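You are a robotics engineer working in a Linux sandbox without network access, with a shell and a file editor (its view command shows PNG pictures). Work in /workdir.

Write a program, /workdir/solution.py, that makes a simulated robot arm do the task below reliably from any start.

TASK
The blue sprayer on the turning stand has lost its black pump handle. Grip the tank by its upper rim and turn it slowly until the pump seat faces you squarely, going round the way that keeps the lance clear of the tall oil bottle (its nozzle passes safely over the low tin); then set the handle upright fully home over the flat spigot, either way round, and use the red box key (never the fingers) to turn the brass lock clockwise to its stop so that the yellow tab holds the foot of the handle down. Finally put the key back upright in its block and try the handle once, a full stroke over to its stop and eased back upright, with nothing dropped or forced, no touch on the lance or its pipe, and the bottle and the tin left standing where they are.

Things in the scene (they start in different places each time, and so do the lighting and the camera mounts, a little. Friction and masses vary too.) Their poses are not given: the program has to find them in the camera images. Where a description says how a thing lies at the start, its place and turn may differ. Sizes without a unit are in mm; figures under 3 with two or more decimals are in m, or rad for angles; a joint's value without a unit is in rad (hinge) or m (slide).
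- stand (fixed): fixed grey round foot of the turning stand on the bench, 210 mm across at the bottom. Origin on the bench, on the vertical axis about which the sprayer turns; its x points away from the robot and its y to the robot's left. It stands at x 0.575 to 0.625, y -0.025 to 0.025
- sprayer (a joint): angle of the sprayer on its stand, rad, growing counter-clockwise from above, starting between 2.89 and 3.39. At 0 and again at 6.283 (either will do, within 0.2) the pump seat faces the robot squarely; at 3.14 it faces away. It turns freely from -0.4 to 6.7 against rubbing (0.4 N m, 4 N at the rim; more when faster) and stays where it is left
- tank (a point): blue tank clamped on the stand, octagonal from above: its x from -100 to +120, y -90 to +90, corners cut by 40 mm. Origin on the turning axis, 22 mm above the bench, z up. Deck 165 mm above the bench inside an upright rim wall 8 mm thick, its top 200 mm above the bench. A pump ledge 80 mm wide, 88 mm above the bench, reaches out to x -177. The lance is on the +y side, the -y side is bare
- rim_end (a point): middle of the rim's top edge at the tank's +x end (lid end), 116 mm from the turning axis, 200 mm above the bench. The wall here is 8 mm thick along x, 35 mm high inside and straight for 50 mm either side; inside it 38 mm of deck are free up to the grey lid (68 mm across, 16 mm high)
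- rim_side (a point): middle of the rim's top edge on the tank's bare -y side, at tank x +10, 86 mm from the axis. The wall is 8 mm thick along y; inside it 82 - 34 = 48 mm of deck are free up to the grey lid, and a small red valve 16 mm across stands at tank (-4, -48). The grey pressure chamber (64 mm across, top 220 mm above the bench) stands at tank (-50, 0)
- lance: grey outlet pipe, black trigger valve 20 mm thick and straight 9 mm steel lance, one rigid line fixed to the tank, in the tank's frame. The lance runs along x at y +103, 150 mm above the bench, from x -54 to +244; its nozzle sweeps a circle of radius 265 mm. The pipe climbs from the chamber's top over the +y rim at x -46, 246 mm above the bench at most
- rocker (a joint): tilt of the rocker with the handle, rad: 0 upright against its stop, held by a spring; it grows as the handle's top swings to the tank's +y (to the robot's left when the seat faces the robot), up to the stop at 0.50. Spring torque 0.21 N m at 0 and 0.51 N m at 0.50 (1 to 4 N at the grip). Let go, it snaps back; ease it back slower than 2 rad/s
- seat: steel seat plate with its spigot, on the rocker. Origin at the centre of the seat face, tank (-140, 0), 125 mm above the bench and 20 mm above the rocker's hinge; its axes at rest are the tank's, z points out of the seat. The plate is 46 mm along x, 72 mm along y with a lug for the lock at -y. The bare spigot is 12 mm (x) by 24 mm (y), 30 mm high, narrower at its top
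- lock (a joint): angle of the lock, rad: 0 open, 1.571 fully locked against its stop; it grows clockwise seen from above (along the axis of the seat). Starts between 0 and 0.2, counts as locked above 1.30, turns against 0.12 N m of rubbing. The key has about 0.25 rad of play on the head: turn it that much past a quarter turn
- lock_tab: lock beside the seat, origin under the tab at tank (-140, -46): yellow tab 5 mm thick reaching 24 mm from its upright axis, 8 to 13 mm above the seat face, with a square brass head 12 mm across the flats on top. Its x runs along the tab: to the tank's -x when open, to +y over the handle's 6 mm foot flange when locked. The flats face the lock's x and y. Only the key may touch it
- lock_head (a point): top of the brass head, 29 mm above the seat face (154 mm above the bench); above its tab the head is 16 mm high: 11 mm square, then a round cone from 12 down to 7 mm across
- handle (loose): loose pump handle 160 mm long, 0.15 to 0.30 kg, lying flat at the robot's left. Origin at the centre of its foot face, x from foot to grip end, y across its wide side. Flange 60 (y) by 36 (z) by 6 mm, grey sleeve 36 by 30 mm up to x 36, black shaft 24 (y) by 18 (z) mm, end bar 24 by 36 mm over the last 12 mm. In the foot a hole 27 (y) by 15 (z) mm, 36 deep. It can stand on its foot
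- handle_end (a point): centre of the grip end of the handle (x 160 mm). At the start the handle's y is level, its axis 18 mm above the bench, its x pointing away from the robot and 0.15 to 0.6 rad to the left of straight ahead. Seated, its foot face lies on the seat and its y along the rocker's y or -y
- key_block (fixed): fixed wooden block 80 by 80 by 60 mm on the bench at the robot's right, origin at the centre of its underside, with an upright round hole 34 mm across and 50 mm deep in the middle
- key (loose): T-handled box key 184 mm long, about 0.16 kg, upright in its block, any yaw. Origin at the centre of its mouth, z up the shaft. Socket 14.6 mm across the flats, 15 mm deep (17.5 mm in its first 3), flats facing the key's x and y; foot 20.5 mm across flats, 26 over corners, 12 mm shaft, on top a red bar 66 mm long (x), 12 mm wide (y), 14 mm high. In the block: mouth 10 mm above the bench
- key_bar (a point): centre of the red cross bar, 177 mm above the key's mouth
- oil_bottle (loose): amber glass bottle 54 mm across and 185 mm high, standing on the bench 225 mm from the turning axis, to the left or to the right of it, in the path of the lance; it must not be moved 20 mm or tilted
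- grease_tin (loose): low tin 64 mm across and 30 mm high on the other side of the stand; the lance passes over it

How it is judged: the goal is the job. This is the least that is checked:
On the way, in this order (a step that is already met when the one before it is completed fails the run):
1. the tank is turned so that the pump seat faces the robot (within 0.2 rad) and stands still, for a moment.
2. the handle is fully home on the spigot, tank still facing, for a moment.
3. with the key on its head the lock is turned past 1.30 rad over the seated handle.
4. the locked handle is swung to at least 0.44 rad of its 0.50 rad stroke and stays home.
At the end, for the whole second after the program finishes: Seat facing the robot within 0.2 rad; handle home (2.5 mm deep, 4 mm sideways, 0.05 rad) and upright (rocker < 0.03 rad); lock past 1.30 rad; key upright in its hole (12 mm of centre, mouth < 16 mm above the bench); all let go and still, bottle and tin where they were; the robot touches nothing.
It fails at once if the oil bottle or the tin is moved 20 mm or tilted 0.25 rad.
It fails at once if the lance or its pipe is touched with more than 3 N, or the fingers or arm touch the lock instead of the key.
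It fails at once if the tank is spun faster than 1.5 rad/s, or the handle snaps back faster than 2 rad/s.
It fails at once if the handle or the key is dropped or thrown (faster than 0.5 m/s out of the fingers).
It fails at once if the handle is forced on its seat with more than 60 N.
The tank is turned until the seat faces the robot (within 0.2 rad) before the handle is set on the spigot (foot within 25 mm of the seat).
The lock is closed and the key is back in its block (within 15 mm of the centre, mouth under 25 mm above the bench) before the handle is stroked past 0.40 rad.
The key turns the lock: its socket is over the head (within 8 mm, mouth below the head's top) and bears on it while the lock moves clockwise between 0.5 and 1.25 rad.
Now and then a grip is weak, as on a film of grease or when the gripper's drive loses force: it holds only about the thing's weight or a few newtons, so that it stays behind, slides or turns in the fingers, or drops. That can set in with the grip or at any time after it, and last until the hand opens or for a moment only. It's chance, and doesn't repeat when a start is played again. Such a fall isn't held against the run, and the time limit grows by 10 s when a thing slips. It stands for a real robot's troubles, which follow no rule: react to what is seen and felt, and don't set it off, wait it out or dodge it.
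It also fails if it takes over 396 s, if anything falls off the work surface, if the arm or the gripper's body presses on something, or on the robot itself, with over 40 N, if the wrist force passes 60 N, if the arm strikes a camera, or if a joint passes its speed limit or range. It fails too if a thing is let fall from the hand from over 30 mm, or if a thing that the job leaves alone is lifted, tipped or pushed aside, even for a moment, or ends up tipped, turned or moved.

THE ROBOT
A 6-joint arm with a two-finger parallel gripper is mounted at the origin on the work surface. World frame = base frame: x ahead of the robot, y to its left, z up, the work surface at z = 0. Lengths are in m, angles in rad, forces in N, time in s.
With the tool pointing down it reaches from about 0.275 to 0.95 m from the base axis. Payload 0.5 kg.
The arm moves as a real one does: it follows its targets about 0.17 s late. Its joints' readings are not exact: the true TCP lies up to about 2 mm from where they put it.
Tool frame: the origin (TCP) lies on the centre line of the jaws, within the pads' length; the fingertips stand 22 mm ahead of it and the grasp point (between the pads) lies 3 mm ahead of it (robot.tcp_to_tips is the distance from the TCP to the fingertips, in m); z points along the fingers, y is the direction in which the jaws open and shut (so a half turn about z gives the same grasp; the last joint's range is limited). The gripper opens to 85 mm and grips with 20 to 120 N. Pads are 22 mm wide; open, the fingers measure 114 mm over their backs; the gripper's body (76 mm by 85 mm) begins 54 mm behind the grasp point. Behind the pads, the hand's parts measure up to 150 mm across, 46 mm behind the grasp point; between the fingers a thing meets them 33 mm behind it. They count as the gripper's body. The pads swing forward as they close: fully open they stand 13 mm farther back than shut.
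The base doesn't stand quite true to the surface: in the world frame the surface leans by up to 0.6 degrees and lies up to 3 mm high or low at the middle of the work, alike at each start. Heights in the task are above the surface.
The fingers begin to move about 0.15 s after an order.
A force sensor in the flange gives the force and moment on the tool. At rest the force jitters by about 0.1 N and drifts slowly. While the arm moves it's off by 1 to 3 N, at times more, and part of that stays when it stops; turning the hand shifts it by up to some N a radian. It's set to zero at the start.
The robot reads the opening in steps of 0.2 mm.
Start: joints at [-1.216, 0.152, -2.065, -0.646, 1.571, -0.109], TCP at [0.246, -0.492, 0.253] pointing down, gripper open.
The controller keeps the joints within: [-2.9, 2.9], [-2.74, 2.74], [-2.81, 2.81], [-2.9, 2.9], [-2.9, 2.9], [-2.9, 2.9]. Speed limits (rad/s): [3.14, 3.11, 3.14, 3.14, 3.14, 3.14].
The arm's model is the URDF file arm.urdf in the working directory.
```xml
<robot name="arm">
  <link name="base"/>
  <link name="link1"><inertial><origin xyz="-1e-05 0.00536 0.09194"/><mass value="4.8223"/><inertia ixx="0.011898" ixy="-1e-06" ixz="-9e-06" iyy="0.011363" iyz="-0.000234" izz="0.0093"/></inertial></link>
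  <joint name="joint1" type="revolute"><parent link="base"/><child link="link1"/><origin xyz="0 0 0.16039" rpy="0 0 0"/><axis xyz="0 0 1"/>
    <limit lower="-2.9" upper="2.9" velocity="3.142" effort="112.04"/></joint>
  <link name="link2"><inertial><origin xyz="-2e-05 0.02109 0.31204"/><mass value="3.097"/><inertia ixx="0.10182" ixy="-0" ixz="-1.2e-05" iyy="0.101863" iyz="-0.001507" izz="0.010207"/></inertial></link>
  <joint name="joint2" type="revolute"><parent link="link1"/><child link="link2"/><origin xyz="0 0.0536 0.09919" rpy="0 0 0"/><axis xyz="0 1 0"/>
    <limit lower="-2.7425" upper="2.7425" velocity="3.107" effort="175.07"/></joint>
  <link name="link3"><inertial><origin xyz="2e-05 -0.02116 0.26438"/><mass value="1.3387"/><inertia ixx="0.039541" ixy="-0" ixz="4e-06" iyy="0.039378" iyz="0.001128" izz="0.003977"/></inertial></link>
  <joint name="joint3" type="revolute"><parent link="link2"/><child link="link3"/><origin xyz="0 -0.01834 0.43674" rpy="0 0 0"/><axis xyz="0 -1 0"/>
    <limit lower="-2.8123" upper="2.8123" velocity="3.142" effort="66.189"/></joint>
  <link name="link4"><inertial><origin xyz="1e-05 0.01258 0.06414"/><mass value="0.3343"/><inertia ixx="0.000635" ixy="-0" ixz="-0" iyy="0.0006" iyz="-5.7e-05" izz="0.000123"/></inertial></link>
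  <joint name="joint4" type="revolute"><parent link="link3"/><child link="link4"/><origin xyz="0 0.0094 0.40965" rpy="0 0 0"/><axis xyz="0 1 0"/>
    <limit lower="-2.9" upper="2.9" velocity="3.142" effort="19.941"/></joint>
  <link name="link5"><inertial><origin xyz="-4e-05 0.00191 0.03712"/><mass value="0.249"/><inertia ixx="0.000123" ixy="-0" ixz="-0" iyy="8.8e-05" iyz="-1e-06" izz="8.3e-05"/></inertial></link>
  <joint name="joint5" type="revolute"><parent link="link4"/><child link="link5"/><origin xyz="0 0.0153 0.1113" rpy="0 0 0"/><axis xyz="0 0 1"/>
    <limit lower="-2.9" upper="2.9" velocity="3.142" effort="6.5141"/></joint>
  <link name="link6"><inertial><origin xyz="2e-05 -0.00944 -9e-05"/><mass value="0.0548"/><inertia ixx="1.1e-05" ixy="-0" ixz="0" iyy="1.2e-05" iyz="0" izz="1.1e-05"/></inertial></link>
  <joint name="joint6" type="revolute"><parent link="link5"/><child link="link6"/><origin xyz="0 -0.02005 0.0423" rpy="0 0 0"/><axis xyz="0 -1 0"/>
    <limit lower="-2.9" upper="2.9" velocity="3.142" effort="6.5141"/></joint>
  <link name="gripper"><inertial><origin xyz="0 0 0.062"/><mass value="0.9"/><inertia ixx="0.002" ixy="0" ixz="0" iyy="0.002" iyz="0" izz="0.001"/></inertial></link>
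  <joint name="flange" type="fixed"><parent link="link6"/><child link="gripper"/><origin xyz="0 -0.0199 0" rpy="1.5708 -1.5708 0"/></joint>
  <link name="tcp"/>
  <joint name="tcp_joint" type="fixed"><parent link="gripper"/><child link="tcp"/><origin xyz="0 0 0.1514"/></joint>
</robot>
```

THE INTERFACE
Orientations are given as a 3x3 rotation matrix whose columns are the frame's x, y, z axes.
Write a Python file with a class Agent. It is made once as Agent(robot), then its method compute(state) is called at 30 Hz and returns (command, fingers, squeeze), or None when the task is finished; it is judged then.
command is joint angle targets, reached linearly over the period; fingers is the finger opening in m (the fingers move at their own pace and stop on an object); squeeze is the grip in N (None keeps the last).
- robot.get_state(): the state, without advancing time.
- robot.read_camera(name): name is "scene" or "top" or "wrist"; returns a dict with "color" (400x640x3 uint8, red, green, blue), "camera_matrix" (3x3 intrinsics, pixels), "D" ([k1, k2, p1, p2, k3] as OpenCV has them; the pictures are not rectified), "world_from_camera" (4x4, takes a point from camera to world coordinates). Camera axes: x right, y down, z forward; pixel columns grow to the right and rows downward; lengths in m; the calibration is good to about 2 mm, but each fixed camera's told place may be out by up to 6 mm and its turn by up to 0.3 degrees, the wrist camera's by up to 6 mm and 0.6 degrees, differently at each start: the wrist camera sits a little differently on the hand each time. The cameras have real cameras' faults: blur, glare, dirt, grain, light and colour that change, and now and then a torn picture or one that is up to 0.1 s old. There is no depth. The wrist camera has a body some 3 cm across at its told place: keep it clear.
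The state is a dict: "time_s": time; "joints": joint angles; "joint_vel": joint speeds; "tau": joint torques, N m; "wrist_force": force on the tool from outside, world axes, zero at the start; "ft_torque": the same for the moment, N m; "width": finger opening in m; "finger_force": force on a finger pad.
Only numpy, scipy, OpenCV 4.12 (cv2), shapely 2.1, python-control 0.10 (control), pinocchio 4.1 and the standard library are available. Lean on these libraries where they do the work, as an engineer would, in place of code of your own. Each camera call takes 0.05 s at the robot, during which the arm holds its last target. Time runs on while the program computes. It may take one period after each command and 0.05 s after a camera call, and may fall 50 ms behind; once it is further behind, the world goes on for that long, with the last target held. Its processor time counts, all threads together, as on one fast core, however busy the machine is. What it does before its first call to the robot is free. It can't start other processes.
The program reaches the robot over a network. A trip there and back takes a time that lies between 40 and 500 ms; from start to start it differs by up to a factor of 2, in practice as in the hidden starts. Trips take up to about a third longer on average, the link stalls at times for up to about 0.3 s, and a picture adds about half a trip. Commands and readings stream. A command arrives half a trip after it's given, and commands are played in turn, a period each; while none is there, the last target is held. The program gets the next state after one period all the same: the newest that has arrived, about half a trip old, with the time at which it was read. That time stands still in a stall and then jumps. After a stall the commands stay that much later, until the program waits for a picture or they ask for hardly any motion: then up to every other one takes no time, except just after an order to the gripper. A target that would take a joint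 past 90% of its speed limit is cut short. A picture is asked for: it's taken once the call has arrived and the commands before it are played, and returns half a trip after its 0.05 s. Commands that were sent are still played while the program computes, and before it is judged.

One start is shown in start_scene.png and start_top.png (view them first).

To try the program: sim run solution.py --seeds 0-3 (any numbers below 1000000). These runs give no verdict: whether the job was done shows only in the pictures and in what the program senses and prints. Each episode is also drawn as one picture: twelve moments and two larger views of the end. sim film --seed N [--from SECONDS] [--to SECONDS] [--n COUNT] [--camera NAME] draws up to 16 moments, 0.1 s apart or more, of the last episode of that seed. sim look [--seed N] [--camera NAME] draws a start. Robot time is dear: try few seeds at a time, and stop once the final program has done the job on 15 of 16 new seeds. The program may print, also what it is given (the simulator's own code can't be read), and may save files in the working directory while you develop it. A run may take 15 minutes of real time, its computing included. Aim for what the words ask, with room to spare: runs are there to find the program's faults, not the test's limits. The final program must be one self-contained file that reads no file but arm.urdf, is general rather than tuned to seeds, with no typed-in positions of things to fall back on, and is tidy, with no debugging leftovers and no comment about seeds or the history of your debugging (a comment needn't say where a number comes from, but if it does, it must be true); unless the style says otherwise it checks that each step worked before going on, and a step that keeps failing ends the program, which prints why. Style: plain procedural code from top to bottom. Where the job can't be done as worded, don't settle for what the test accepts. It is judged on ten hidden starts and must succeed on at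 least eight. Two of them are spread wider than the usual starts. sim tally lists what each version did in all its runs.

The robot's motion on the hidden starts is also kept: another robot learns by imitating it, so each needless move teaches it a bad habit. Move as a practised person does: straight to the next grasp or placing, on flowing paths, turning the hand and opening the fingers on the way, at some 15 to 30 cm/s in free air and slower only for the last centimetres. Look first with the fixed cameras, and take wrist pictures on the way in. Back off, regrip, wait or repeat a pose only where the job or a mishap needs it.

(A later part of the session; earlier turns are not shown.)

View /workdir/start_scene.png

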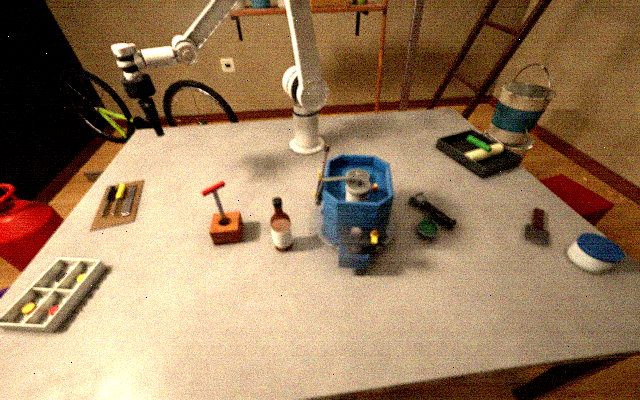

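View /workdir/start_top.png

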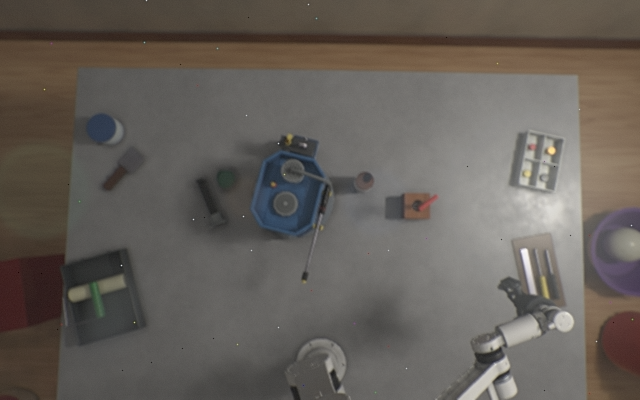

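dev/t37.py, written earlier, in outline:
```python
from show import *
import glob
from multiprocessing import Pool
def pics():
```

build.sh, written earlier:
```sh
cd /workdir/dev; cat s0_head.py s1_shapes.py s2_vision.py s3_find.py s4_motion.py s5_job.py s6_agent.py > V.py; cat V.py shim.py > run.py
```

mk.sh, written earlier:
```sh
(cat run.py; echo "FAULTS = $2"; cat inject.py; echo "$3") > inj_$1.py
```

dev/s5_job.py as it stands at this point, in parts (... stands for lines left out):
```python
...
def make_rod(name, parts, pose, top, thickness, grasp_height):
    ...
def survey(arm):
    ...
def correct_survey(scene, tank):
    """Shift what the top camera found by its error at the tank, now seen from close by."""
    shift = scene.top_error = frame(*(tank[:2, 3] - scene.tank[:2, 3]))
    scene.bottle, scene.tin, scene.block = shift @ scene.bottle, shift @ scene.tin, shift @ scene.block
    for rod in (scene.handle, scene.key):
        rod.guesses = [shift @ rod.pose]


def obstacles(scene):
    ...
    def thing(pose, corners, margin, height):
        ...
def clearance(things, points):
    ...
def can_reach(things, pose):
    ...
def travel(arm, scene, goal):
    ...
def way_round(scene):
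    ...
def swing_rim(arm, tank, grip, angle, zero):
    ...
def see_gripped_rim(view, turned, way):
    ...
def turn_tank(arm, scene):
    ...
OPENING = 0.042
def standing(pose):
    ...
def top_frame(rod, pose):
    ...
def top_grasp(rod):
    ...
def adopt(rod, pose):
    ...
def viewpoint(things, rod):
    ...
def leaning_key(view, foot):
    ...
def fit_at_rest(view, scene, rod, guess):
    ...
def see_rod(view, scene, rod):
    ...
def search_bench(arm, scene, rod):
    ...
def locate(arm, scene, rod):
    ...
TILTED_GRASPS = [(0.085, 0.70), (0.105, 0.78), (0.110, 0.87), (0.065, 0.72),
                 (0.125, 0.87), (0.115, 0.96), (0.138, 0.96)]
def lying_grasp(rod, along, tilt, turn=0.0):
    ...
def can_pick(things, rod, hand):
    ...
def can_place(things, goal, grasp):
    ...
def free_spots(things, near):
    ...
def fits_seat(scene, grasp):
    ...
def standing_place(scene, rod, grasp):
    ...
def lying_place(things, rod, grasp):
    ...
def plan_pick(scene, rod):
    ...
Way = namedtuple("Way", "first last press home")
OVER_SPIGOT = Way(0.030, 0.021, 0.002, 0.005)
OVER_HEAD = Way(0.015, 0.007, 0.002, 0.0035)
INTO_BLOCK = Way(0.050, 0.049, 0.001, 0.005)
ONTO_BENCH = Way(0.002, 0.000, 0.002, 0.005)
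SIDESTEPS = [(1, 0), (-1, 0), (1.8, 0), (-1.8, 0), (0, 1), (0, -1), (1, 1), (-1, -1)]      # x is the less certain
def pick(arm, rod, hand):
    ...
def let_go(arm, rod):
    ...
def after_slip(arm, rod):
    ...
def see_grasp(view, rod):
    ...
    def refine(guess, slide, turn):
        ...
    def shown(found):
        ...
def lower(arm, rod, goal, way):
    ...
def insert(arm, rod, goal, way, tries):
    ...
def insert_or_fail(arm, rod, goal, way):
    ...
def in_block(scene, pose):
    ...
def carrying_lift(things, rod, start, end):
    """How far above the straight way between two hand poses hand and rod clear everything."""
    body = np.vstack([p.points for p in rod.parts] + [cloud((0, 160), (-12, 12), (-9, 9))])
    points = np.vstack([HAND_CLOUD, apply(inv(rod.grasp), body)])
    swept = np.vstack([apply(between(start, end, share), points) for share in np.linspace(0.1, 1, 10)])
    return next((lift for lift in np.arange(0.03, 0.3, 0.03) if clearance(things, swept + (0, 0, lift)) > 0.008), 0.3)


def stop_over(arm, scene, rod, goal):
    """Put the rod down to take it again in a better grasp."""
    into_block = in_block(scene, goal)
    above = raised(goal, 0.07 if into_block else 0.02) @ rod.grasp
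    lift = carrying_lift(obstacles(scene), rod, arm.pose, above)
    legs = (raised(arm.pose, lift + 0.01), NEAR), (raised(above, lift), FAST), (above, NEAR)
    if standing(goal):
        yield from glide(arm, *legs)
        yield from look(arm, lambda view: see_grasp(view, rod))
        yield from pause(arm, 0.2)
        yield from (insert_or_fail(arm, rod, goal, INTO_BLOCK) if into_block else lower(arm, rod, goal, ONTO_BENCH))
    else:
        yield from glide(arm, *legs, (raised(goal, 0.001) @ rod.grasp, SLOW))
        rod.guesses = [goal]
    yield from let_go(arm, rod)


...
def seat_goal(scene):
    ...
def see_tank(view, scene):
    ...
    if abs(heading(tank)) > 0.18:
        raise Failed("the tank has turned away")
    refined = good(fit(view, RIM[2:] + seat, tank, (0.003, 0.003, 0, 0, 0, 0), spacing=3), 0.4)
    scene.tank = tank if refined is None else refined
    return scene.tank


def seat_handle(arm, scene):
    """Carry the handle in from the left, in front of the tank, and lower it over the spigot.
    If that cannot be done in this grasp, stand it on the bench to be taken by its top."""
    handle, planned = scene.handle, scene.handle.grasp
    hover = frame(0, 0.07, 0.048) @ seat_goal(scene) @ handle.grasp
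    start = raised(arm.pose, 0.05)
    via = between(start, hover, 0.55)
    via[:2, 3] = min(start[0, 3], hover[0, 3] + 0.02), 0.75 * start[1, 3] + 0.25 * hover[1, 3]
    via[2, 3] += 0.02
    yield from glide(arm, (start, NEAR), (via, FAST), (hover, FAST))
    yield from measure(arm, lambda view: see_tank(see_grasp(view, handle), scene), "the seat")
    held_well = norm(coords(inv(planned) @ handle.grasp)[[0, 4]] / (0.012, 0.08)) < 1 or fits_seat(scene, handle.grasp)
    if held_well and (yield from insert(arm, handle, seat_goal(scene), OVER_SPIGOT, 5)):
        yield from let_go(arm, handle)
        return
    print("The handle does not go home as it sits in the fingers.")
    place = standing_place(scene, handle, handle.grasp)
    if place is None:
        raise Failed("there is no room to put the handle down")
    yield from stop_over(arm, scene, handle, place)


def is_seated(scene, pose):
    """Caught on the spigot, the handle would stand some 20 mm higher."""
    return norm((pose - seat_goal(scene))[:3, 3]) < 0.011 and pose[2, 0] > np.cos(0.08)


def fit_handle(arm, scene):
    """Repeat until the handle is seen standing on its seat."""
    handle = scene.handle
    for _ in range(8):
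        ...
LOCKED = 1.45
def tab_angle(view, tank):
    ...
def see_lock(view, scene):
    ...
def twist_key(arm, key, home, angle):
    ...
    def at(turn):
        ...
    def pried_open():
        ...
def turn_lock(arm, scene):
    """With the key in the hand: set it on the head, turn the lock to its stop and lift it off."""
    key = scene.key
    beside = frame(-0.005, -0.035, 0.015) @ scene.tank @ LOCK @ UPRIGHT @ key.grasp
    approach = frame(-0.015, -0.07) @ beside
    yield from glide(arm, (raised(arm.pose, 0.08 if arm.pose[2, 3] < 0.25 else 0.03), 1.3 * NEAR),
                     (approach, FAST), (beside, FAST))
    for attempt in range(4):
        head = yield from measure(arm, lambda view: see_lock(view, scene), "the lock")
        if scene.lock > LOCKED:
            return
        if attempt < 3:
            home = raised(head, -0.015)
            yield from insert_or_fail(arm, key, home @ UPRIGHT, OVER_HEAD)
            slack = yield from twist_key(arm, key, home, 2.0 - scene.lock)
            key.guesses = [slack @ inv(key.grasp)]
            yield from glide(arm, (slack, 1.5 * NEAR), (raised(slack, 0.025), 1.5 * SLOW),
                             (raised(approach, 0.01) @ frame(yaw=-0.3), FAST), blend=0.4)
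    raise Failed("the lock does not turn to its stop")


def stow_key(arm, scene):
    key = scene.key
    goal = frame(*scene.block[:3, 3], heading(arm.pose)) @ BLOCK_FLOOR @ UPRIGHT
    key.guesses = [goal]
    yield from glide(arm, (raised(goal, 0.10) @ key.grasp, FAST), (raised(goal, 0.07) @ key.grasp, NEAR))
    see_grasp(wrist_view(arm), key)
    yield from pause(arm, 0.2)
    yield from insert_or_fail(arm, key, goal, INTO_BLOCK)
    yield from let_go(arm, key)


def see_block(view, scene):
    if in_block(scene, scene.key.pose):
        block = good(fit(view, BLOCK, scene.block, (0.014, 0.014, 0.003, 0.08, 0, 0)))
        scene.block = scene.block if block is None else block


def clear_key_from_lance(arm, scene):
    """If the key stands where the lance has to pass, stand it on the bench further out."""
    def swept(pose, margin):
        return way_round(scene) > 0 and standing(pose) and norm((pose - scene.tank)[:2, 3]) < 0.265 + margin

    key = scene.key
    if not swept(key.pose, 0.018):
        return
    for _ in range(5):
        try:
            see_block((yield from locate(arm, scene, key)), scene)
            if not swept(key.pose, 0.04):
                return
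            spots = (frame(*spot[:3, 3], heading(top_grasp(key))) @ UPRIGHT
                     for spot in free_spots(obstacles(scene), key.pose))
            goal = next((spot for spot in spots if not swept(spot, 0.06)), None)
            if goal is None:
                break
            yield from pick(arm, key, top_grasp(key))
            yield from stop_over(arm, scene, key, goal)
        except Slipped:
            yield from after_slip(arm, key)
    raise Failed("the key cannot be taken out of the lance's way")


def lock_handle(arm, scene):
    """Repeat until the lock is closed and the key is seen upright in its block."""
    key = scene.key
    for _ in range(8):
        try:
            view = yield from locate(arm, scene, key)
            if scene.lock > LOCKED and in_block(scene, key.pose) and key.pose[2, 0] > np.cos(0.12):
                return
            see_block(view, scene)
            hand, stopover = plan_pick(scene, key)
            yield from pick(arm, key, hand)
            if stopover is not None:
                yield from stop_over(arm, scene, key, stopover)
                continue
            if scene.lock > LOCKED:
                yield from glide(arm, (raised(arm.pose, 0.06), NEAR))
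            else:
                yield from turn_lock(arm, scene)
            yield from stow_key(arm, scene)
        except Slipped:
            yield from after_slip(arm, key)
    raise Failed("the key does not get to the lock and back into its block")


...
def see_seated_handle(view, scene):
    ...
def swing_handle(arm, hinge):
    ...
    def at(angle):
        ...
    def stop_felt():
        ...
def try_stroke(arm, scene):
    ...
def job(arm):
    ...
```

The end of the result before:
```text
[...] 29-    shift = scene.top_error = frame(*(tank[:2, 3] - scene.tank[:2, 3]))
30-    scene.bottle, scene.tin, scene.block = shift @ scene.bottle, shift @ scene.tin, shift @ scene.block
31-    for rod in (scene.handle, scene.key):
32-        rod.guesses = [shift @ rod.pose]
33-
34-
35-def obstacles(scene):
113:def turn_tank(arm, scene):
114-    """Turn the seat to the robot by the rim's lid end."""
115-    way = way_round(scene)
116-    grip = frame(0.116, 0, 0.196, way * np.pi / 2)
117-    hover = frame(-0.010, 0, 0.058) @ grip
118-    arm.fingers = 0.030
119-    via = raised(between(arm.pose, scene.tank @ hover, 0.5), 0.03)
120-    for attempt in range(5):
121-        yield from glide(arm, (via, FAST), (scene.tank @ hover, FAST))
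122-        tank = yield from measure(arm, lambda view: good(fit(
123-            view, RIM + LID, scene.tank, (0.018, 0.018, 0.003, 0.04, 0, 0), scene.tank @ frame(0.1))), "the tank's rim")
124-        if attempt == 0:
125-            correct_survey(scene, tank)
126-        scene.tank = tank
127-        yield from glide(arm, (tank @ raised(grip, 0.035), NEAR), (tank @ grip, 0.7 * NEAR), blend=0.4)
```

```bash
cd /workdir/dev; python - <<'E'
def rep(a,b):
    global s
    assert s.count(a)==1,a
    s=s.replace(a,b)
s=open('s5_job.py').read()
rep('''    scene.bottle, scene.tin, scene.block = shift @ scene.bottle, shift @ scene.tin, shift @ scene.block
    for rod in (scene.handle, scene.key):
        rod.guesses = [shift @ rod.pose]
''','''    scene.bottle, scene.tin = shift @ scene.bottle, shift @ scene.tin
    scene.handle.guesses = [shift @ scene.handle.pose]
    if scene.key.grasp is None:         # else key and block have been seen from close by already
        scene.block, scene.key.guesses = shift @ scene.block, [shift @ scene.key.pose]
''')
open('s5_job.py','w').write(s)
E
sh build.sh; python -m pyflakes V.py; cat > t38.py <<'E'
from t37 import *
import time
def one(a):
    name,pic=a; S.top_view=lambda a,c: make_view(pic,BENCH_FROM_BASE@pic['world_from_camera'])
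    t=time.process_time()
    try: sc=survey(None)
    except Failed as e: return name+' '+str(e)
    t=time.process_time()-t
    d=norm((sc.key.pose-sc.tank)[:2,3]); s='%s %.1fs way %2d keydist %.3f handle %s bottle rel %s'%(name,t,way_round(sc),d,coords(sc.handle.pose)[[0,1,3]],(sc.bottle-sc.tank)[:2,3])
    if way_round(sc)>0 and d<.283: s+=' SWEPT %s'%[p[:2,3] for p in free_spots(obstacles(sc),sc.key.pose) if norm((p-sc.tank)[:2,3])>.325][:1]
    sc.tank=frame(*sc.tank[:3,3]); r=sc.handle
    for k in range(3):
        try: h,st=plan_pick(sc,r)
        except Failed as e: s+=' FAIL '+str(e); break
        g=coords(inv(r.pose)@h); s+=' -> (%.3f %.2f) %s'%(g[0],g[4],'seat' if st is None else 'stand' if standing(st) else 'lay')
        if st is None: break
        adopt(r,st)
    return s
with Pool(4) as P_: print('\n'.join(P_.map(one,list(pics()))))
E
OMP_NUM_THREADS=1 python t38.py
```

```text
107 2.5s way  1 keydist 0.250 handle [0.43 0.28 0.18] bottle rel [0.04 0.22] SWEPT [array([ 0.46, -0.33])] -> (0.085 0.70) seat
200 2.1s way -1 keydist 0.585 handle [0.33 0.29 0.62] bottle rel [ 0.04 -0.22] -> (0.085 0.70) seat
201 2.0s way -1 keydist 0.319 handle [ 0.44  0.25 -0.15] bottle rel [ 0.05 -0.22] -> (0.085 0.70) seat
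202 2.5s way -1 keydist 0.409 handle [0.42 0.37 0.48] bottle rel [ 0.05 -0.22] -> (0.085 0.70) seat
203 2.1s way -1 keydist 0.543 handle [0.38 0.38 0.34] bottle rel [ 0.05 -0.22] -> (0.085 0.70) seat
204 2.1s way -1 keydist 0.419 handle [0.43 0.28 0.28] bottle rel [ 0.05 -0.22] -> (0.085 0.70) seat
205 2.5s way -1 keydist 0.347 handle [0.3  0.35 0.01] bottle rel [ 0.05 -0.22] -> (0.085 0.70) seat
206 2.1s way  1 keydist 0.593 handle [0.37 0.26 0.29] bottle rel [0.03 0.22] -> (0.060 0.00) lay -> (0.085 0.70) seat
207 2.1s way -1 keydist 0.434 handle [0.35 0.38 0.26] bottle rel [ 0.06 -0.22] -> (0.125 0.87) seat
208 2.2s way -1 keydist 0.409 handle [0.45 0.27 0.22] bottle rel [ 0.04 -0.22] -> (0.110 0.87) seat
209 2.0s way -1 keydist 0.424 handle [0.41 0.37 0.09] bottle rel [ 0.04 -0.22] -> (0.085 0.70) seat
210 2.1s way -1 keydist 0.507 handle [ 0.34  0.28 -0.  ] bottle rel [ 0.04 -0.22] -> (0.060 0.00) lay -> (0.125 0.87) seat
211 2.1s way  1 keydist 0.268 handle [0.5  0.22 0.61] bottle rel [0.05 0.22] SWEPT [array([0.38, 0.18])] -> (0.085 0.70) seat
212 2.1s way  1 keydist 0.406 handle [0.43 0.31 0.27] bottle rel [0.04 0.22] -> (0.085 0.70) seat
213 1.9s way -1 keydist 0.481 handle [0.33 0.3  0.68] bottle rel [ 0.03 -0.22] -> (0.085 0.70) seat
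214 2.0s way  1 keydist 0.332 handle [0.47 0.25 0.48] bottle rel [0.05 0.22] -> (0.110 0.87) seat
215 2.0s way  1 keydist 0.458 handle [0.36 0.44 0.35] bottle rel [0.04 0.22] -> (0.085 0.70) seat
216 1.9s way  1 keydist 0.288 handle [0.45 0.31 0.19] bottle rel [0.05 0.22] -> (0.085 0.70) seat
217 2.0s way  1 keydist 0.418 handle [0.38 0.39 0.66] bottle rel [0.05 0.22] -> (0.085 0.70) seat
218 2.1s way -1 keydist 0.293 handle [0.37 0.36 0.85] bottle rel [ 0.04 -0.22] -> (0.085 0.70) seat
219 1.8s way -1 keydist 0.314 handle [0.34 0.37 0.16] bottle rel [ 0.04 -0.22] -> (0.138 0.96) seat
220 2.1s way -1 keydist 0.257 handle [ 0.39  0.27 -0.02] bottle rel [ 0.03 -0.22] -> (0.085 0.70) seat
221 2.0s way  1 keydist 0.374 handle [ 0.47  0.39 -0.22] bottle rel [0.05 0.22] -> (0.110 0.87) seat
222 1.6s way -1 keydist 0.471 handle [0.35 0.31 0.17] bottle rel [ 0.04 -0.22] -> (0.085 0.70) stand -> (0.148 1.57) seat
223 1.7s way -1 keydist 0.285 handle [0.39 0.25 0.22] bottle rel [ 0.05 -0.22] -> (0.085 0.70) seat
224 1.8s way -1 keydist 0.451 handle [0.42 0.32 0.7 ] bottle rel [ 0.03 -0.22] -> (0.085 0.70) seat
225 2.1s way  1 keydist 0.446 handle [0.39 0.37 0.88] bottle rel [0.05 0.22] -> (0.085 0.70) seat
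226 1.7s way  1 keydist 0.306 handle [0.32 0.38 0.68] bottle rel [0.03 0.22] -> (0.085 0.70) seat
227 1.7s way -1 keydist 0.254 handle [0.46 0.3  0.15] bottle rel [ 0.04 -0.22] -> (0.085 0.70) seat
228 2.1s way  1 keydist 0.315 handle [0.44 0.32 0.06] bottle rel [0.04 0.22] -> (0.110 0.87) seat
229 1.9s way -1 keydist 0.318 handle [0.46 0.3  0.12] bottle rel [ 0.04 -0.22] -> (0.138 0.96) seat
230 1.9s way  1 keydist 0.280 handle [ 0.49  0.31 -0.13] bottle rel [0.05 0.22] SWEPT [array([0.37, 0.2 ])] -> (0.115 0.96) seat
231 2.0s way -1 keydist 0.359 handle [0.42 0.34 0.44] bottle rel [ 0.04 -0.22] -> (0.085 0.70) seat
232 1.6s way -1 keydist 0.467 handle [0.37 0.33 0.59] bottle rel [ 0.03 -0.22] -> (0.085 0.70) seat
233 1.7s way -1 keydist 0.479 handle [0.44 0.32 0.44] bottle rel [ 0.05 -0.22] -> (0.085 0.70) seat
234 2.0s way -1 keydist 0.334 handle [0.34 0.37 0.77] bottle rel [ 0.04 -0.22] -> (0.085 0.70) seat
235 2.0s way  1 keydist 0.459 handle [0.43 0.37 0.41] bottle rel [0.04 0.22] -> (0.138 0.96) seat
236 2.2s way  1 keydist 0.399 handle [0.3  0.37 0.18] bottle rel [0.04 0.22] -> (0.110 0.87) seat
237 2.0s way -1 keydist 0.505 handle [0.4  0.3  0.74] bottle rel [ 0.04 -0.22] -> (0.085 0.70) seat
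238 2.0s way -1 keydist 0.321 handle [0.32 0.35 0.59] bottle rel [ 0.04 -0.22] -> (0.085 0.70) seat
```

```bash
cd /workdir/dev; python - <<'E'
def rep(a,b):
    global s
    assert s.count(a)==1,a
    s=s.replace(a,b)
s=open('s5_job.py').read()
old=s[s.index('def clear_key_from_lance'):s.index('def lock_handle(')]
rep(old,'''def clear_key_from_lance(arm, scene):
    """If the key stands where the lance has to pass, stand it on the bench beyond its block."""
    key = scene.key

    def in_the_way(margin):
        return way_round(scene) > 0 and standing(key.pose) and norm((key.pose - scene.tank)[:2, 3]) < 0.265 + margin

    if not in_the_way(0.018):
        return
    for _ in range(5):
        try:
            see_block((yield from locate(arm, scene, key)), scene)
            if not in_the_way(0.04):
                return
            outward = (scene.block - scene.tank)[:2, 3]
            spot = scene.block[:2, 3] + 0.10 * outward / norm(outward)
            yield from pick(arm, key, top_grasp(key))
            yield from stop_over(arm, scene, key, frame(*spot, 0, heading(arm.pose)) @ UPRIGHT)
        except Slipped:
            yield from after_slip(arm, key)
    raise Failed("the key cannot be taken out of the lance's way")


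''')
open('s5_job.py','w').write(s)
E
sh build.sh; cd ..; sim run dev/run.py --seeds 107,204,210,211
```

```text
seed 107: stopped at 10.01 s: the force at the wrist passed 60 N (10.01 s, 0.97 s of it while the program computed)
  peaks (forces smoothed over 0.04 s; joint_speed as a share of its limit): {'wrist_N': 60.23, 'joint_speed': 0.29}
  printed:
    LOG /workdir/data/r_1799221533_528.pkl
      4.5 see key True 0.93 [ 0.45 -0.23  0.01] [ 0.   -0.01  1.  ]
seed 204: ran (81.95 s, 2.31 s of it while the program computed)
  peaks (forces smoothed over 0.04 s; joint_speed as a share of its limit): {'wrist_N': 22.8, 'joint_speed': 0.57}
  printed:
    LOG /workdir/data/r_1799221533_534.pkl
     13.9 turned [ 0.58 -0.1  -0.01] 0.73
     17.8 see handle True 0.85 [0.44 0.26 0.02] [0.88 0.47 0.  ]
     17.8 plan handle q 0.85 [0.44 0.26 0.02] [0.09 0.7 ] None
    The handle slipped out of the fingers.
     24.3 see handle True 0.88 [0.44 0.26 0.02] [0.88 0.48 0.  ]
     24.3 plan handle q 0.88 [0.44 0.26 0.02] [0.09 0.7 ] None
     36.6 lower handle -0.05 [-3.1  0.8 12.2]
     39.3 see handle True 1. [ 0.44 -0.09  0.13] [-0.   -0.01  1.  ]
     42.6 see key True 0.93 [ 0.5  -0.51  0.01] [-0. -0.  1.]
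     42.6 plan key q 0.9 [ 0.5  -0.51  0.01] [0.17 1.57] None
     48.2 lock -0.01 0.75 tank -0.02
     52.7 lower key -1.05 [-0.9  -0.13  3.65]
     57.9 lock 1.6 0.84 tank -0.03
     66.0 lower key -0.9 [-0.   0.3  7.3]
     67.5 see key True 0.98 [ 0.5  -0.51  0.01] [-0. -0.  1.]
     78.2 stroke True
    Done: the handle is fitted, locked and tried.
seed 210: ran (88.43 s, 2.12 s of it while the program computed)
  peaks (forces smoothed over 0.04 s; joint_speed as a share of its limit): {'wrist_N': 34.91, 'joint_speed': 0.55}
  printed:
    LOG /workdir/data/r_1799221533_532.pkl
     15.4 turned [0.53 0.12 0.02] 0.77
     19.1 see handle True 0.74 [0.34 0.29 0.02] [1. 0. 0.]
     19.1 plan handle q 0.74 [0.34 0.29 0.02] [0.06 0.  ] [0.34 0.29 0.02]
     27.0 see handle True 0.78 [0.34 0.3  0.02] [0.76 0.65 0.  ]
     27.0 plan handle q 0.78 [0.34 0.3  0.02] [0.11 0.87] None
     39.9 lower handle 2.99 [-19.2  -3.6  32.7]
     42.3 see handle True 0.91 [0.39 0.13 0.13] [-0.01 -0.01  1.  ]
     45.9 see key True 1. [ 0.4  -0.37  0.01] [-0.01 -0.    1.  ]
     45.9 plan key q 0.91 [ 0.4  -0.37  0.01] [0.17 1.57] None
     52.2 lock -0.03 0.74 tank 0.01
     57.2 lower key 1.66 [-2.5 -0.5 12.5]
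     62.5 lock 1.6 0.87 tank 0.01
     71.2 lower key -1.08 [-0.34  0.18  0.48]
     72.9 see key True 0.98 [ 0.4  -0.37  0.01] [-0. -0.  1.]
     84.4 stroke True
    Done: the handle is fitted, locked and tried.
seed 211: ran (85.01 s, 2.23 s of it while the program computed)
  peaks (forces smoothed over 0.04 s; joint_speed as a share of its limit): {'wrist_N': 22.33, 'joint_speed': 0.59}
  printed:
    LOG /workdir/data/r_1799221533_531.pkl
      3.8 see key True 0.98 [ 0.4  -0.34  0.01] [ 0. -0.  1.]
     12.0 lower key -0.67 [-1.2  1.2  7.5]
     13.6 see key True 1. [ 0.35 -0.42 -0.  ] [-0. -0.  1.]
     25.6 turned [ 0.56 -0.12  0.01] 0.89
     29.2 see handle True 0.85 [0.5  0.23 0.02] [0.83 0.55 0.  ]
     29.2 plan handle q 0.85 [0.5  0.23 0.02] [0.09 0.7 ] None
     41.7 lower handle 1.32 [-4.6  1.8 16.1]
     44.5 see handle True 1. [ 0.42 -0.12  0.13] [-0.   -0.01  1.  ]
     47.4 see key True 1. [ 0.34 -0.42 -0.  ] [ 0. -0.  1.]
     47.4 plan key q 1. [ 0.34 -0.42 -0.  ] [0.17 1.57] None
     52.6 lock 0. 0.79 tank 0.01
     57.4 lower key 1.16 [-2.2  2.1 11.1]
     62.5 lock 1.6 0.81 tank -0.01
     69.7 lower key -0.29 [-1.5  2.   7. ]
     71.2 see key True 0.98 [ 0.4  -0.34  0.01] [-0. -0.  1.]
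     81.1 stroke True
    Done: the handle is fitted, locked and tried.
seed 107 drawn, picture: /workdir/pics/film_115_107.png
seed 204 drawn, picture: /workdir/pics/film_115_204.png
seed 210 drawn, picture: /workdir/pics/film_115_210.png
seed 211 drawn, picture: /workdir/pics/film_115_211.png
4 run
```

```bash
cd /workdir; sim film --seed 107 --from 4 --to 10 --n 12; cd dev; python show.py ../data/r_1799221533_528.pkl 0 11
```

View /workdir/pics/plot.png

View /workdir/pics/film_115_107.png

```text
picture: /workdir/pics/part_1_107.png
```

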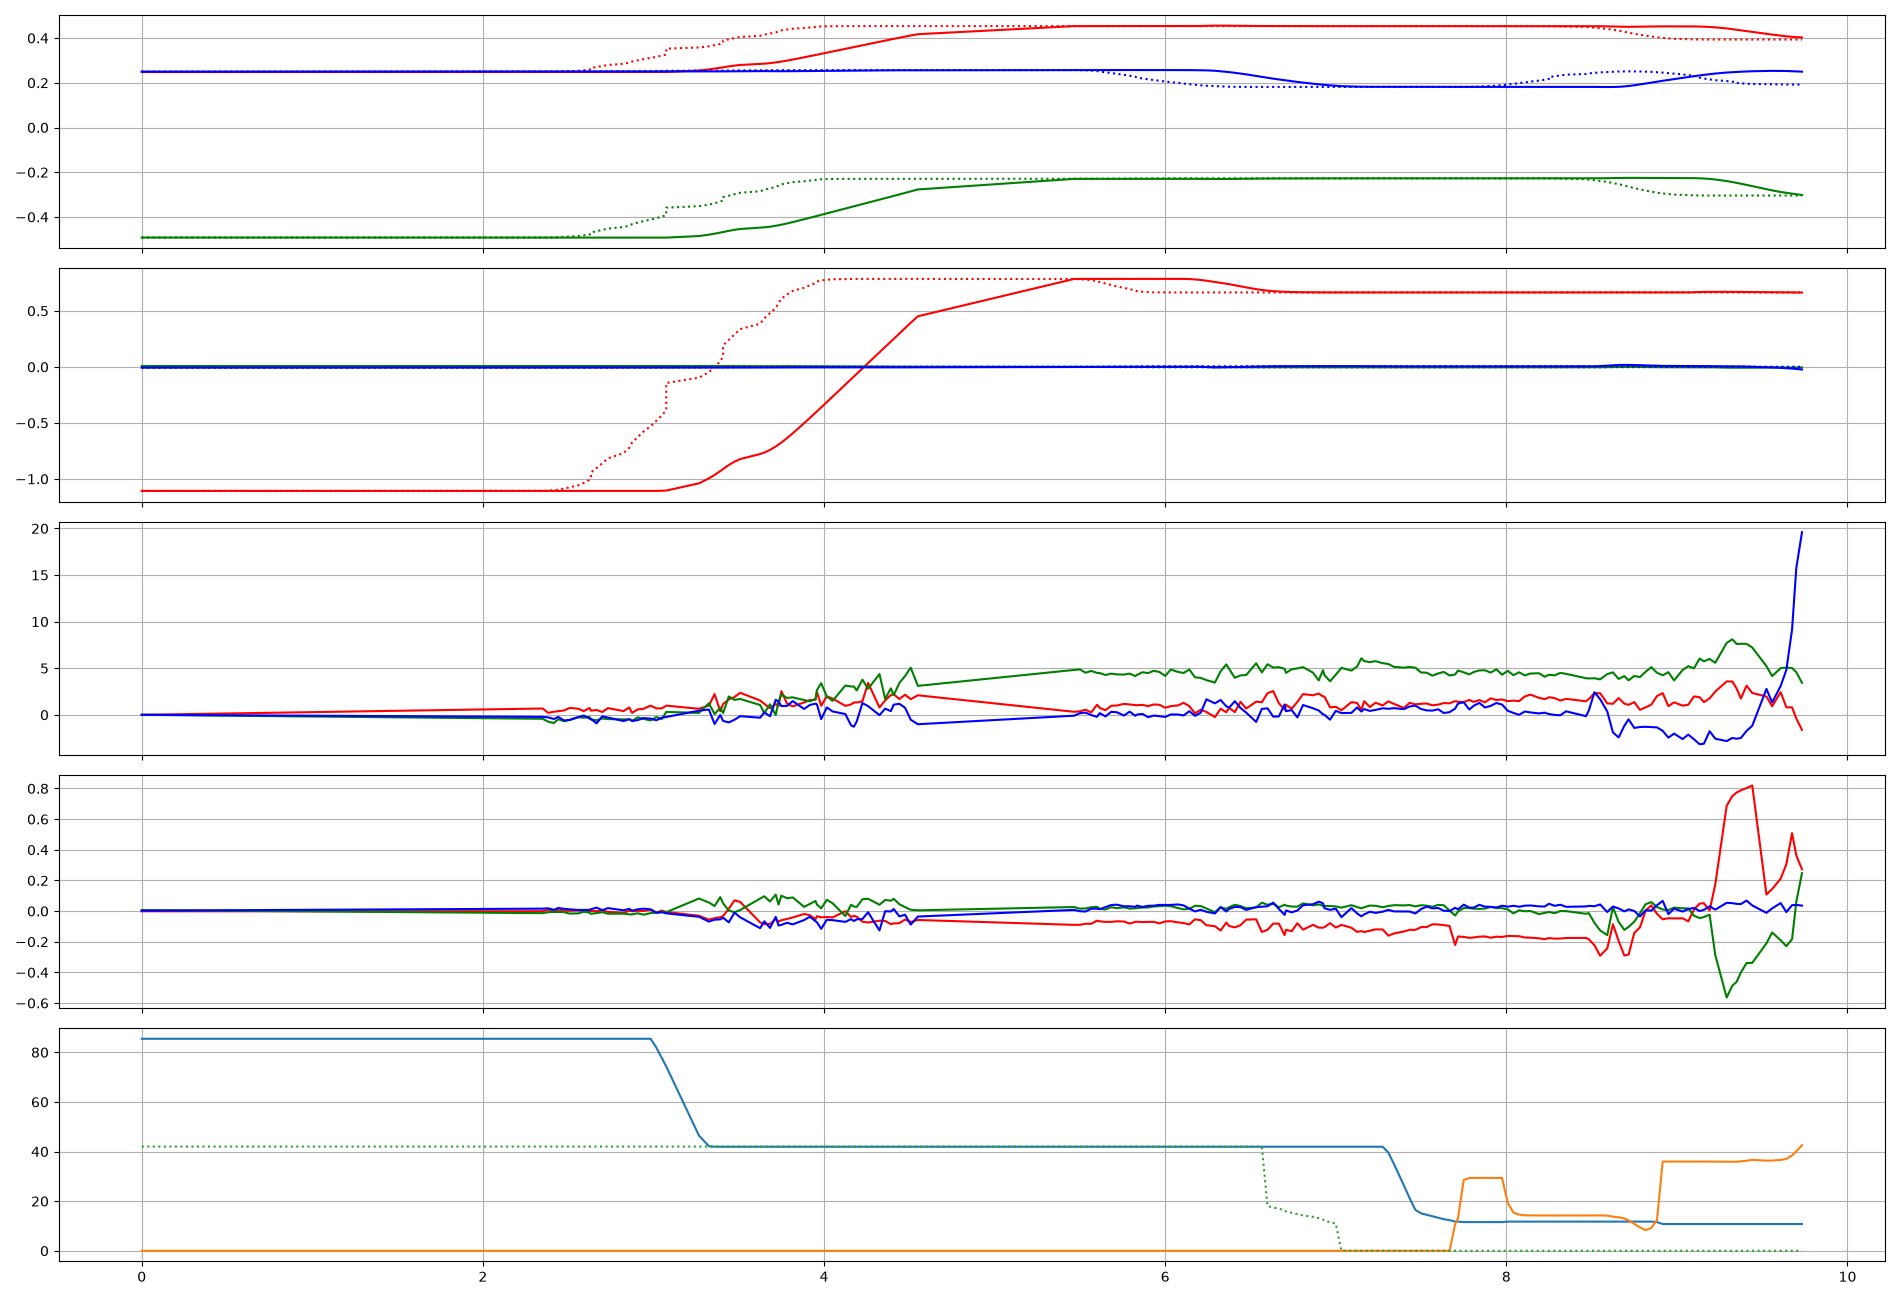

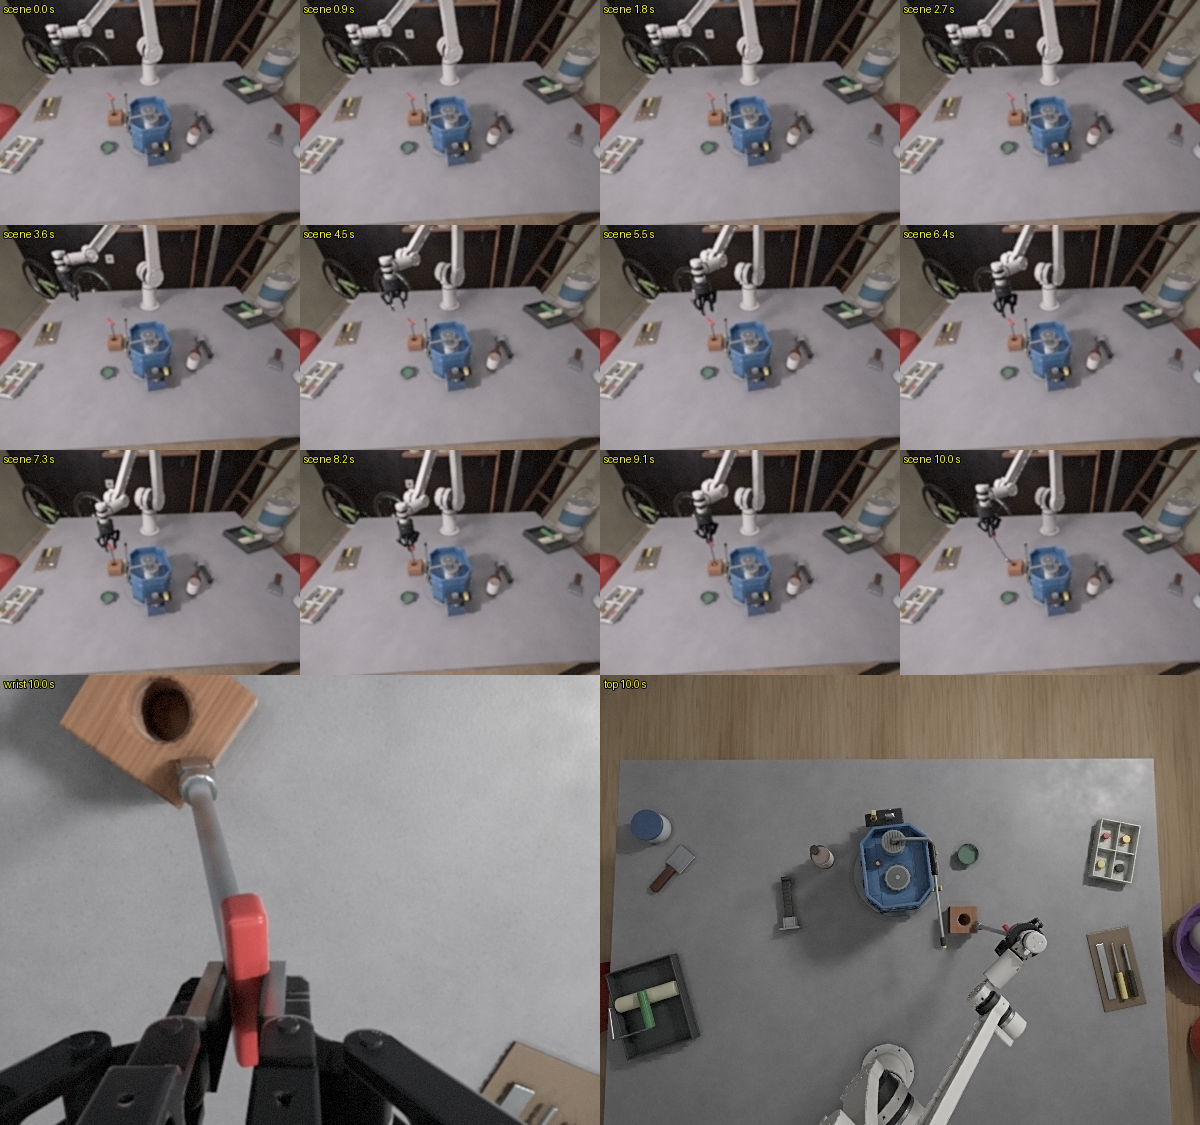

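```bash
cd /workdir/dev; python - <<'E'
def rep(a,b):
    global s
    assert s.count(a)==1,a
    s=s.replace(a,b)
s=open('s5_job.py').read()
rep('''    """How far above the straight way between two hand poses hand and rod clear everything."""
    body = np.vstack([p.points for p in rod.parts] + [cloud((0, 160), (-12, 12), (-9, 9))])
''','''    """How far above the straight way between two hand poses hand and rod clear everything,
    even if the rod slides 30 mm out of the fingers."""
    body = np.vstack([p.points for p in rod.parts] + [cloud((-30, 160), (-12, 12), (-9, 9))])
''')
rep('''    above = raised(goal, 0.07 if into_block else 0.02) @ rod.grasp
''','''    above = raised(goal, 0.09 if into_block else 0.045 if standing(goal) else 0.02) @ rod.grasp
''')
old=s[s.index('def seat_handle'):s.index('    print("The handle does not go home as it sits')]
rep(old,'''def seat_handle(arm, scene):
    """Carry the handle in from the left, in front of the tank, and lower it over the spigot.
    If that cannot be done in this grasp, stand it on the bench to be taken by its top."""
    handle, planned = scene.handle, scene.handle.grasp

    def hover():
        """Beside the seat with the foot above the rim, which a handle that has swung would else hit."""
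        return frame(0, 0.07, 0.08) @ seat_goal(scene) @ handle.grasp

    def see(view):
        return see_tank(see_grasp(view, handle), scene)

    start, end = raised(arm.pose, 0.05), hover()
    via = between(start, end, 0.55)
    via[:2, 3] = min(start[0, 3], end[0, 3] + 0.02), 0.75 * start[1, 3] + 0.25 * end[1, 3]
    yield from glide(arm, (start, NEAR), (via, FAST), (end, FAST))
    yield from measure(arm, see, "the seat")
    shifted = norm(coords(inv(planned) @ handle.grasp)[[0, 4]] / (0.012, 0.08)) > 1
    usable = not shifted or fits_seat(scene, handle.grasp)
    if shifted and usable:
        yield from glide(arm, (hover(), NEAR))
        yield from measure(arm, see, "the seat")
    if usable and (yield from insert(arm, handle, seat_goal(scene), OVER_SPIGOT, 5)):
        yield from let_go(arm, handle)
        return
''')
rep("0.08 if arm.pose[2, 3] < 0.25 else 0.03), 1.3 * NEAR)","0.10 if arm.pose[2, 3] < 0.25 else 0.04), 1.5 * NEAR)")
rep('''        if scene.lock > LOCKED:
            return
        if attempt < 3:
''','''        if scene.lock > LOCKED:
            return
        if key.grasp[0, 3] > key.top + 0.015:
            print("The key has slid down to the fingertips.")
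            return
        if attempt < 3:
''')
rep('(raised(slack, 0.025), 1.5 * SLOW)','(raised(slack, 0.04), 2 * SLOW)')
rep('''    """With the key in the hand: set it on the head, turn the lock to its stop and lift it off."""''','''    """With the key in the hand: set it on the head, turn the lock to its stop and lift it off.
    Leaves the lock as it is if the key needs a new grip first."""''')
rep("(raised(arm.pose, 0.06), NEAR))\n            else","(raised(arm.pose, 0.10), 1.5 * NEAR))\n            else")
rep('(raised(goal, 0.10) @ key.grasp, FAST), (raised(goal, 0.07) @ key.grasp, NEAR)','(raised(goal, 0.11) @ key.grasp, FAST), (raised(goal, 0.08) @ key.grasp, NEAR)')
open('s5_job.py','w').write(s)
E
sh build.sh; python -m pyflakes V.py
sh mk.sh b "{}" "
_pk1 = pick
def pick(arm, rod, hand):
    n = _picks.get(rod.name, 0)
    if n == 0 and rod.name == 'key':
        yield from _pk1(arm, rod, hand @ frame(z=0.019)); rod.grasp = inv(rod.pose) @ hand
    elif n == 0:
        yield from _pk1(arm, rod, hand @ frame(pitch=0.45)); rod.grasp = inv(rod.pose) @ hand
    else: yield from _pk1(arm, rod, hand)"
cd ..; (sim run dev/inj_b.py --seeds 213 > /tmp/b.txt 2>&1 & sim run dev/run.py --seeds 107,222,220 > /tmp/c.txt 2>&1; wait); cat /tmp/[bc].txt
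```

```text
seed 213: ran (132.66 s, 3.34 s of it while the program computed)
  peaks (forces smoothed over 0.04 s; joint_speed as a share of its limit): {'wrist_N': 25.16, 'joint_speed': 0.52}
  printed:
    LOG /workdir/data/r_1799221729_6502.pkl
     14.8 turned [0.58 0.08 0.03] 0.71
     18.6 see handle True 0.78 [0.33 0.3  0.02] [0.78 0.63 0.  ]
     18.6 plan handle q 0.78 [0.33 0.3  0.02] [0.09 0.7 ] None
     22.6 picked handle 1 24.7
     26.0 grasp handle [   9.2    0.9  -37.9   -7.8 -452.8   10. ] 0.8
     32.9 grasp handle [ 0.7 -0.4  6.   2.3 18.5 -1. ] 0.85
     33.6 lower handle 29.4 [17.1  0.3 -3. ]
     38.6 lower handle 31.5 [ 3.   0.4 11.3]
     44.4 lower handle 21.5 [18.8  0.9 -1.7]
     47.6 lower handle 1.8 [-27.1  -3.5  23.2]
     49.9 see handle True 1. [0.45 0.08 0.13] [-0.   -0.01  1.  ]
     53.3 see key True 0.84 [ 0.38 -0.36  0.01] [0. 0. 1.]
     53.3 plan key q 0.94 [ 0.38 -0.36  0.01] [0.17 1.57] None
     56.1 picked key 1 11.8
     59.0 lock 0.02 0.79 tank 0.02
     63.6 lower key 5.1 [ 1.6 -2.1 11.8]
     65.5 lower key 3.87 [-2.4  0.3  5.5]
     71.2 lower key -1.74 [-0.78 -1.64 -0.12]
     76.4 grasp key [-0.4 -2.6 12.4 15.3 46.2  6.3] 0.73
     76.4 lock 0.55 0.6 tank -0.08
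     81.0 lower key 18.2 [-1.2 -0.4 15.3]
     81.8 grasp key [ -1.6  -1.4  -8.6   9.3 -49.8  -2.4] 0.9
     85.6 lower key 15.8 [-1.  -0.3 18.2]
     90.4 lower key 15.4 [-1.3 -0.1 17.6]
     96.1 lower key 10.5 [-2.7 -1.  18.2]
    101.1 lower key 15.1 [-2.  -0.6 18.7]
    106.6 lower key 6.4 [ 1.2  0.8 12.1]
    108.8 grasp key [ 0.7 -0.8  6.6  4.1 37.8  0.7] 0.89
    109.5 lower key 6.2 [-3.4  0.   8. ]
    115.1 lower key 9.9 [-1.2 -0.6 19. ]
    120.5 lower key 6.2 [2.7 1.4 8.6]
    123.5 lower key 5.8 [1.  1.1 5.2]
    129.1 lower key 10.5 [-2.2  0.4 18.9]
    Stopped: the key does not go home.
seed 213 drawn, picture: /workdir/pics/film_116_213.png
1 run
seed 107: ran (95.27 s, 2.38 s of it while the program computed)
  peaks (forces smoothed over 0.04 s; joint_speed as a share of its limit): {'wrist_N': 27.7, 'joint_speed': 0.58}
  printed:
    LOG /workdir/data/r_1799221729_6504.pkl
      4.8 see key True 1. [ 0.45 -0.23  0.01] [-0.   -0.01  1.  ]
     14.6 lower key -0.91 [-1.5  1.5  9.2]
     16.2 see key True 1. [ 0.39 -0.31 -0.  ] [ 0. -0.  1.]
     29.0 turned [ 0.6  -0.03  0.01] 0.72
     32.9 see handle True 0.82 [0.43 0.3  0.02] [0.99 0.11 0.  ]
     32.9 plan handle q 0.82 [0.43 0.3  0.02] [0.09 0.7 ] None
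     46.2 lower handle 18.5 [-6.7 -0.7 -0.3]
     49.3 lower handle -1.47 [1.5 1.2 4.3]
     52.0 see handle True 1. [ 0.47 -0.03  0.13] [-0.01 -0.01  1.  ]
     55.1 see key True 1. [ 0.39 -0.31 -0.  ] [ 0. -0.  1.]
     55.1 plan key q 1. [ 0.39 -0.31 -0.  ] [0.17 1.57] None
     60.7 lock 0.07 0.8 tank 0.01
     65.9 lower key -1.86 [0.13 0.05 0.36]
     71.1 lock 1.57 0.8 tank 0.
     79.0 lower key -0.89 [-1.3  1.   4.4]
     80.5 see key True 0.98 [ 0.45 -0.22  0.01] [-0. -0.  1.]
     91.1 stroke True
    Done: the handle is fitted, locked and tried.
seed 222: ran (88.64 s, 2.19 s of it while the program computed)
  peaks (forces smoothed over 0.04 s; joint_speed as a share of its limit): {'wrist_N': 19.55, 'joint_speed': 0.67}
  printed:
    LOG /workdir/data/r_1799221729_6507.pkl
     15.2 turned [0.53 0.09 0.01] 0.74
     18.9 see handle True 0.87 [0.35 0.31 0.02] [0.98 0.22 0.  ]
     18.9 plan handle q 0.87 [0.35 0.31 0.02] [0.08 0.7 ] [0.36 0.31 0.  ]
     28.9 lower handle 2.8 [-2.3 -2.3 18.5]
     31.6 see handle True 0.98 [0.36 0.31 0.  ] [ 0.   -0.01  1.  ]
     31.6 plan handle q 0.98 [0.36 0.31 0.  ] [0.15 1.57] None
     42.7 lower handle 3.2 [-6.1 -1.  20.5]
     44.3 see handle True 0.89 [0.4  0.09 0.13] [-0.   -0.01  1.  ]
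     47.8 see key True 0.98 [ 0.39 -0.36  0.01] [-0. -0.  1.]
     47.8 plan key q 0.9 [ 0.39 -0.36  0.01] [0.17 1.57] None
     53.7 lock 0.15 0.81 tank -0.
     58.5 lower key -0.04 [-1.9  0.7  8.1]
     63.7 lock 1.6 0.81 tank -0.01
     72.2 lower key -0.62 [-1.5  0.6  5.7]
     73.8 see key True 1. [ 0.39 -0.36  0.01] [-0. -0.  1.]
     84.7 stroke True
    Done: the handle is fitted, locked and tried.
seed 220: ran (74.78 s, 2.02 s of it while the program computed)
  peaks (forces smoothed over 0.04 s; joint_speed as a share of its limit): {'wrist_N': 24.47, 'joint_speed': 0.57}
  printed:
    LOG /workdir/data/r_1799221729_6505.pkl
     14.8 turned [ 0.6  -0.1   0.01] 0.83
     18.6 see handle True 0.86 [0.4  0.27 0.02] [ 1.   -0.09  0.  ]
     18.6 plan handle q 0.86 [0.4  0.27 0.02] [0.09 0.7 ] None
     31.1 lower handle 1.26 [-13.1   1.8  23.2]
     33.9 see handle True 0.98 [ 0.46 -0.09  0.13] [-0.01 -0.01  1.  ]
     36.5 see key True 0.97 [ 0.52 -0.34  0.01] [-0.01 -0.    1.  ]
     36.5 plan key q 0.92 [ 0.52 -0.34  0.01] [0.17 1.57] None
     41.6 lock 0.02 0.79 tank 0.01
     46.3 lower key 0.49 [-2.4  0.5  8.7]
     51.5 lock 1.59 0.77 tank -0.01
     59.3 lower key -0.17 [-1.2  0.1  7.7]
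     60.9 see key True 1. [ 0.52 -0.34  0.01] [-0. -0.  1.]
     70.9 stroke True
    Done: the handle is fitted, locked and tried.
seed 107 drawn, picture: /workdir/pics/film_119_107.png
seed 220 drawn, picture: /workdir/pics/film_119_220.png
seed 222 drawn, picture: /workdir/pics/film_119_222.png
3 run
```

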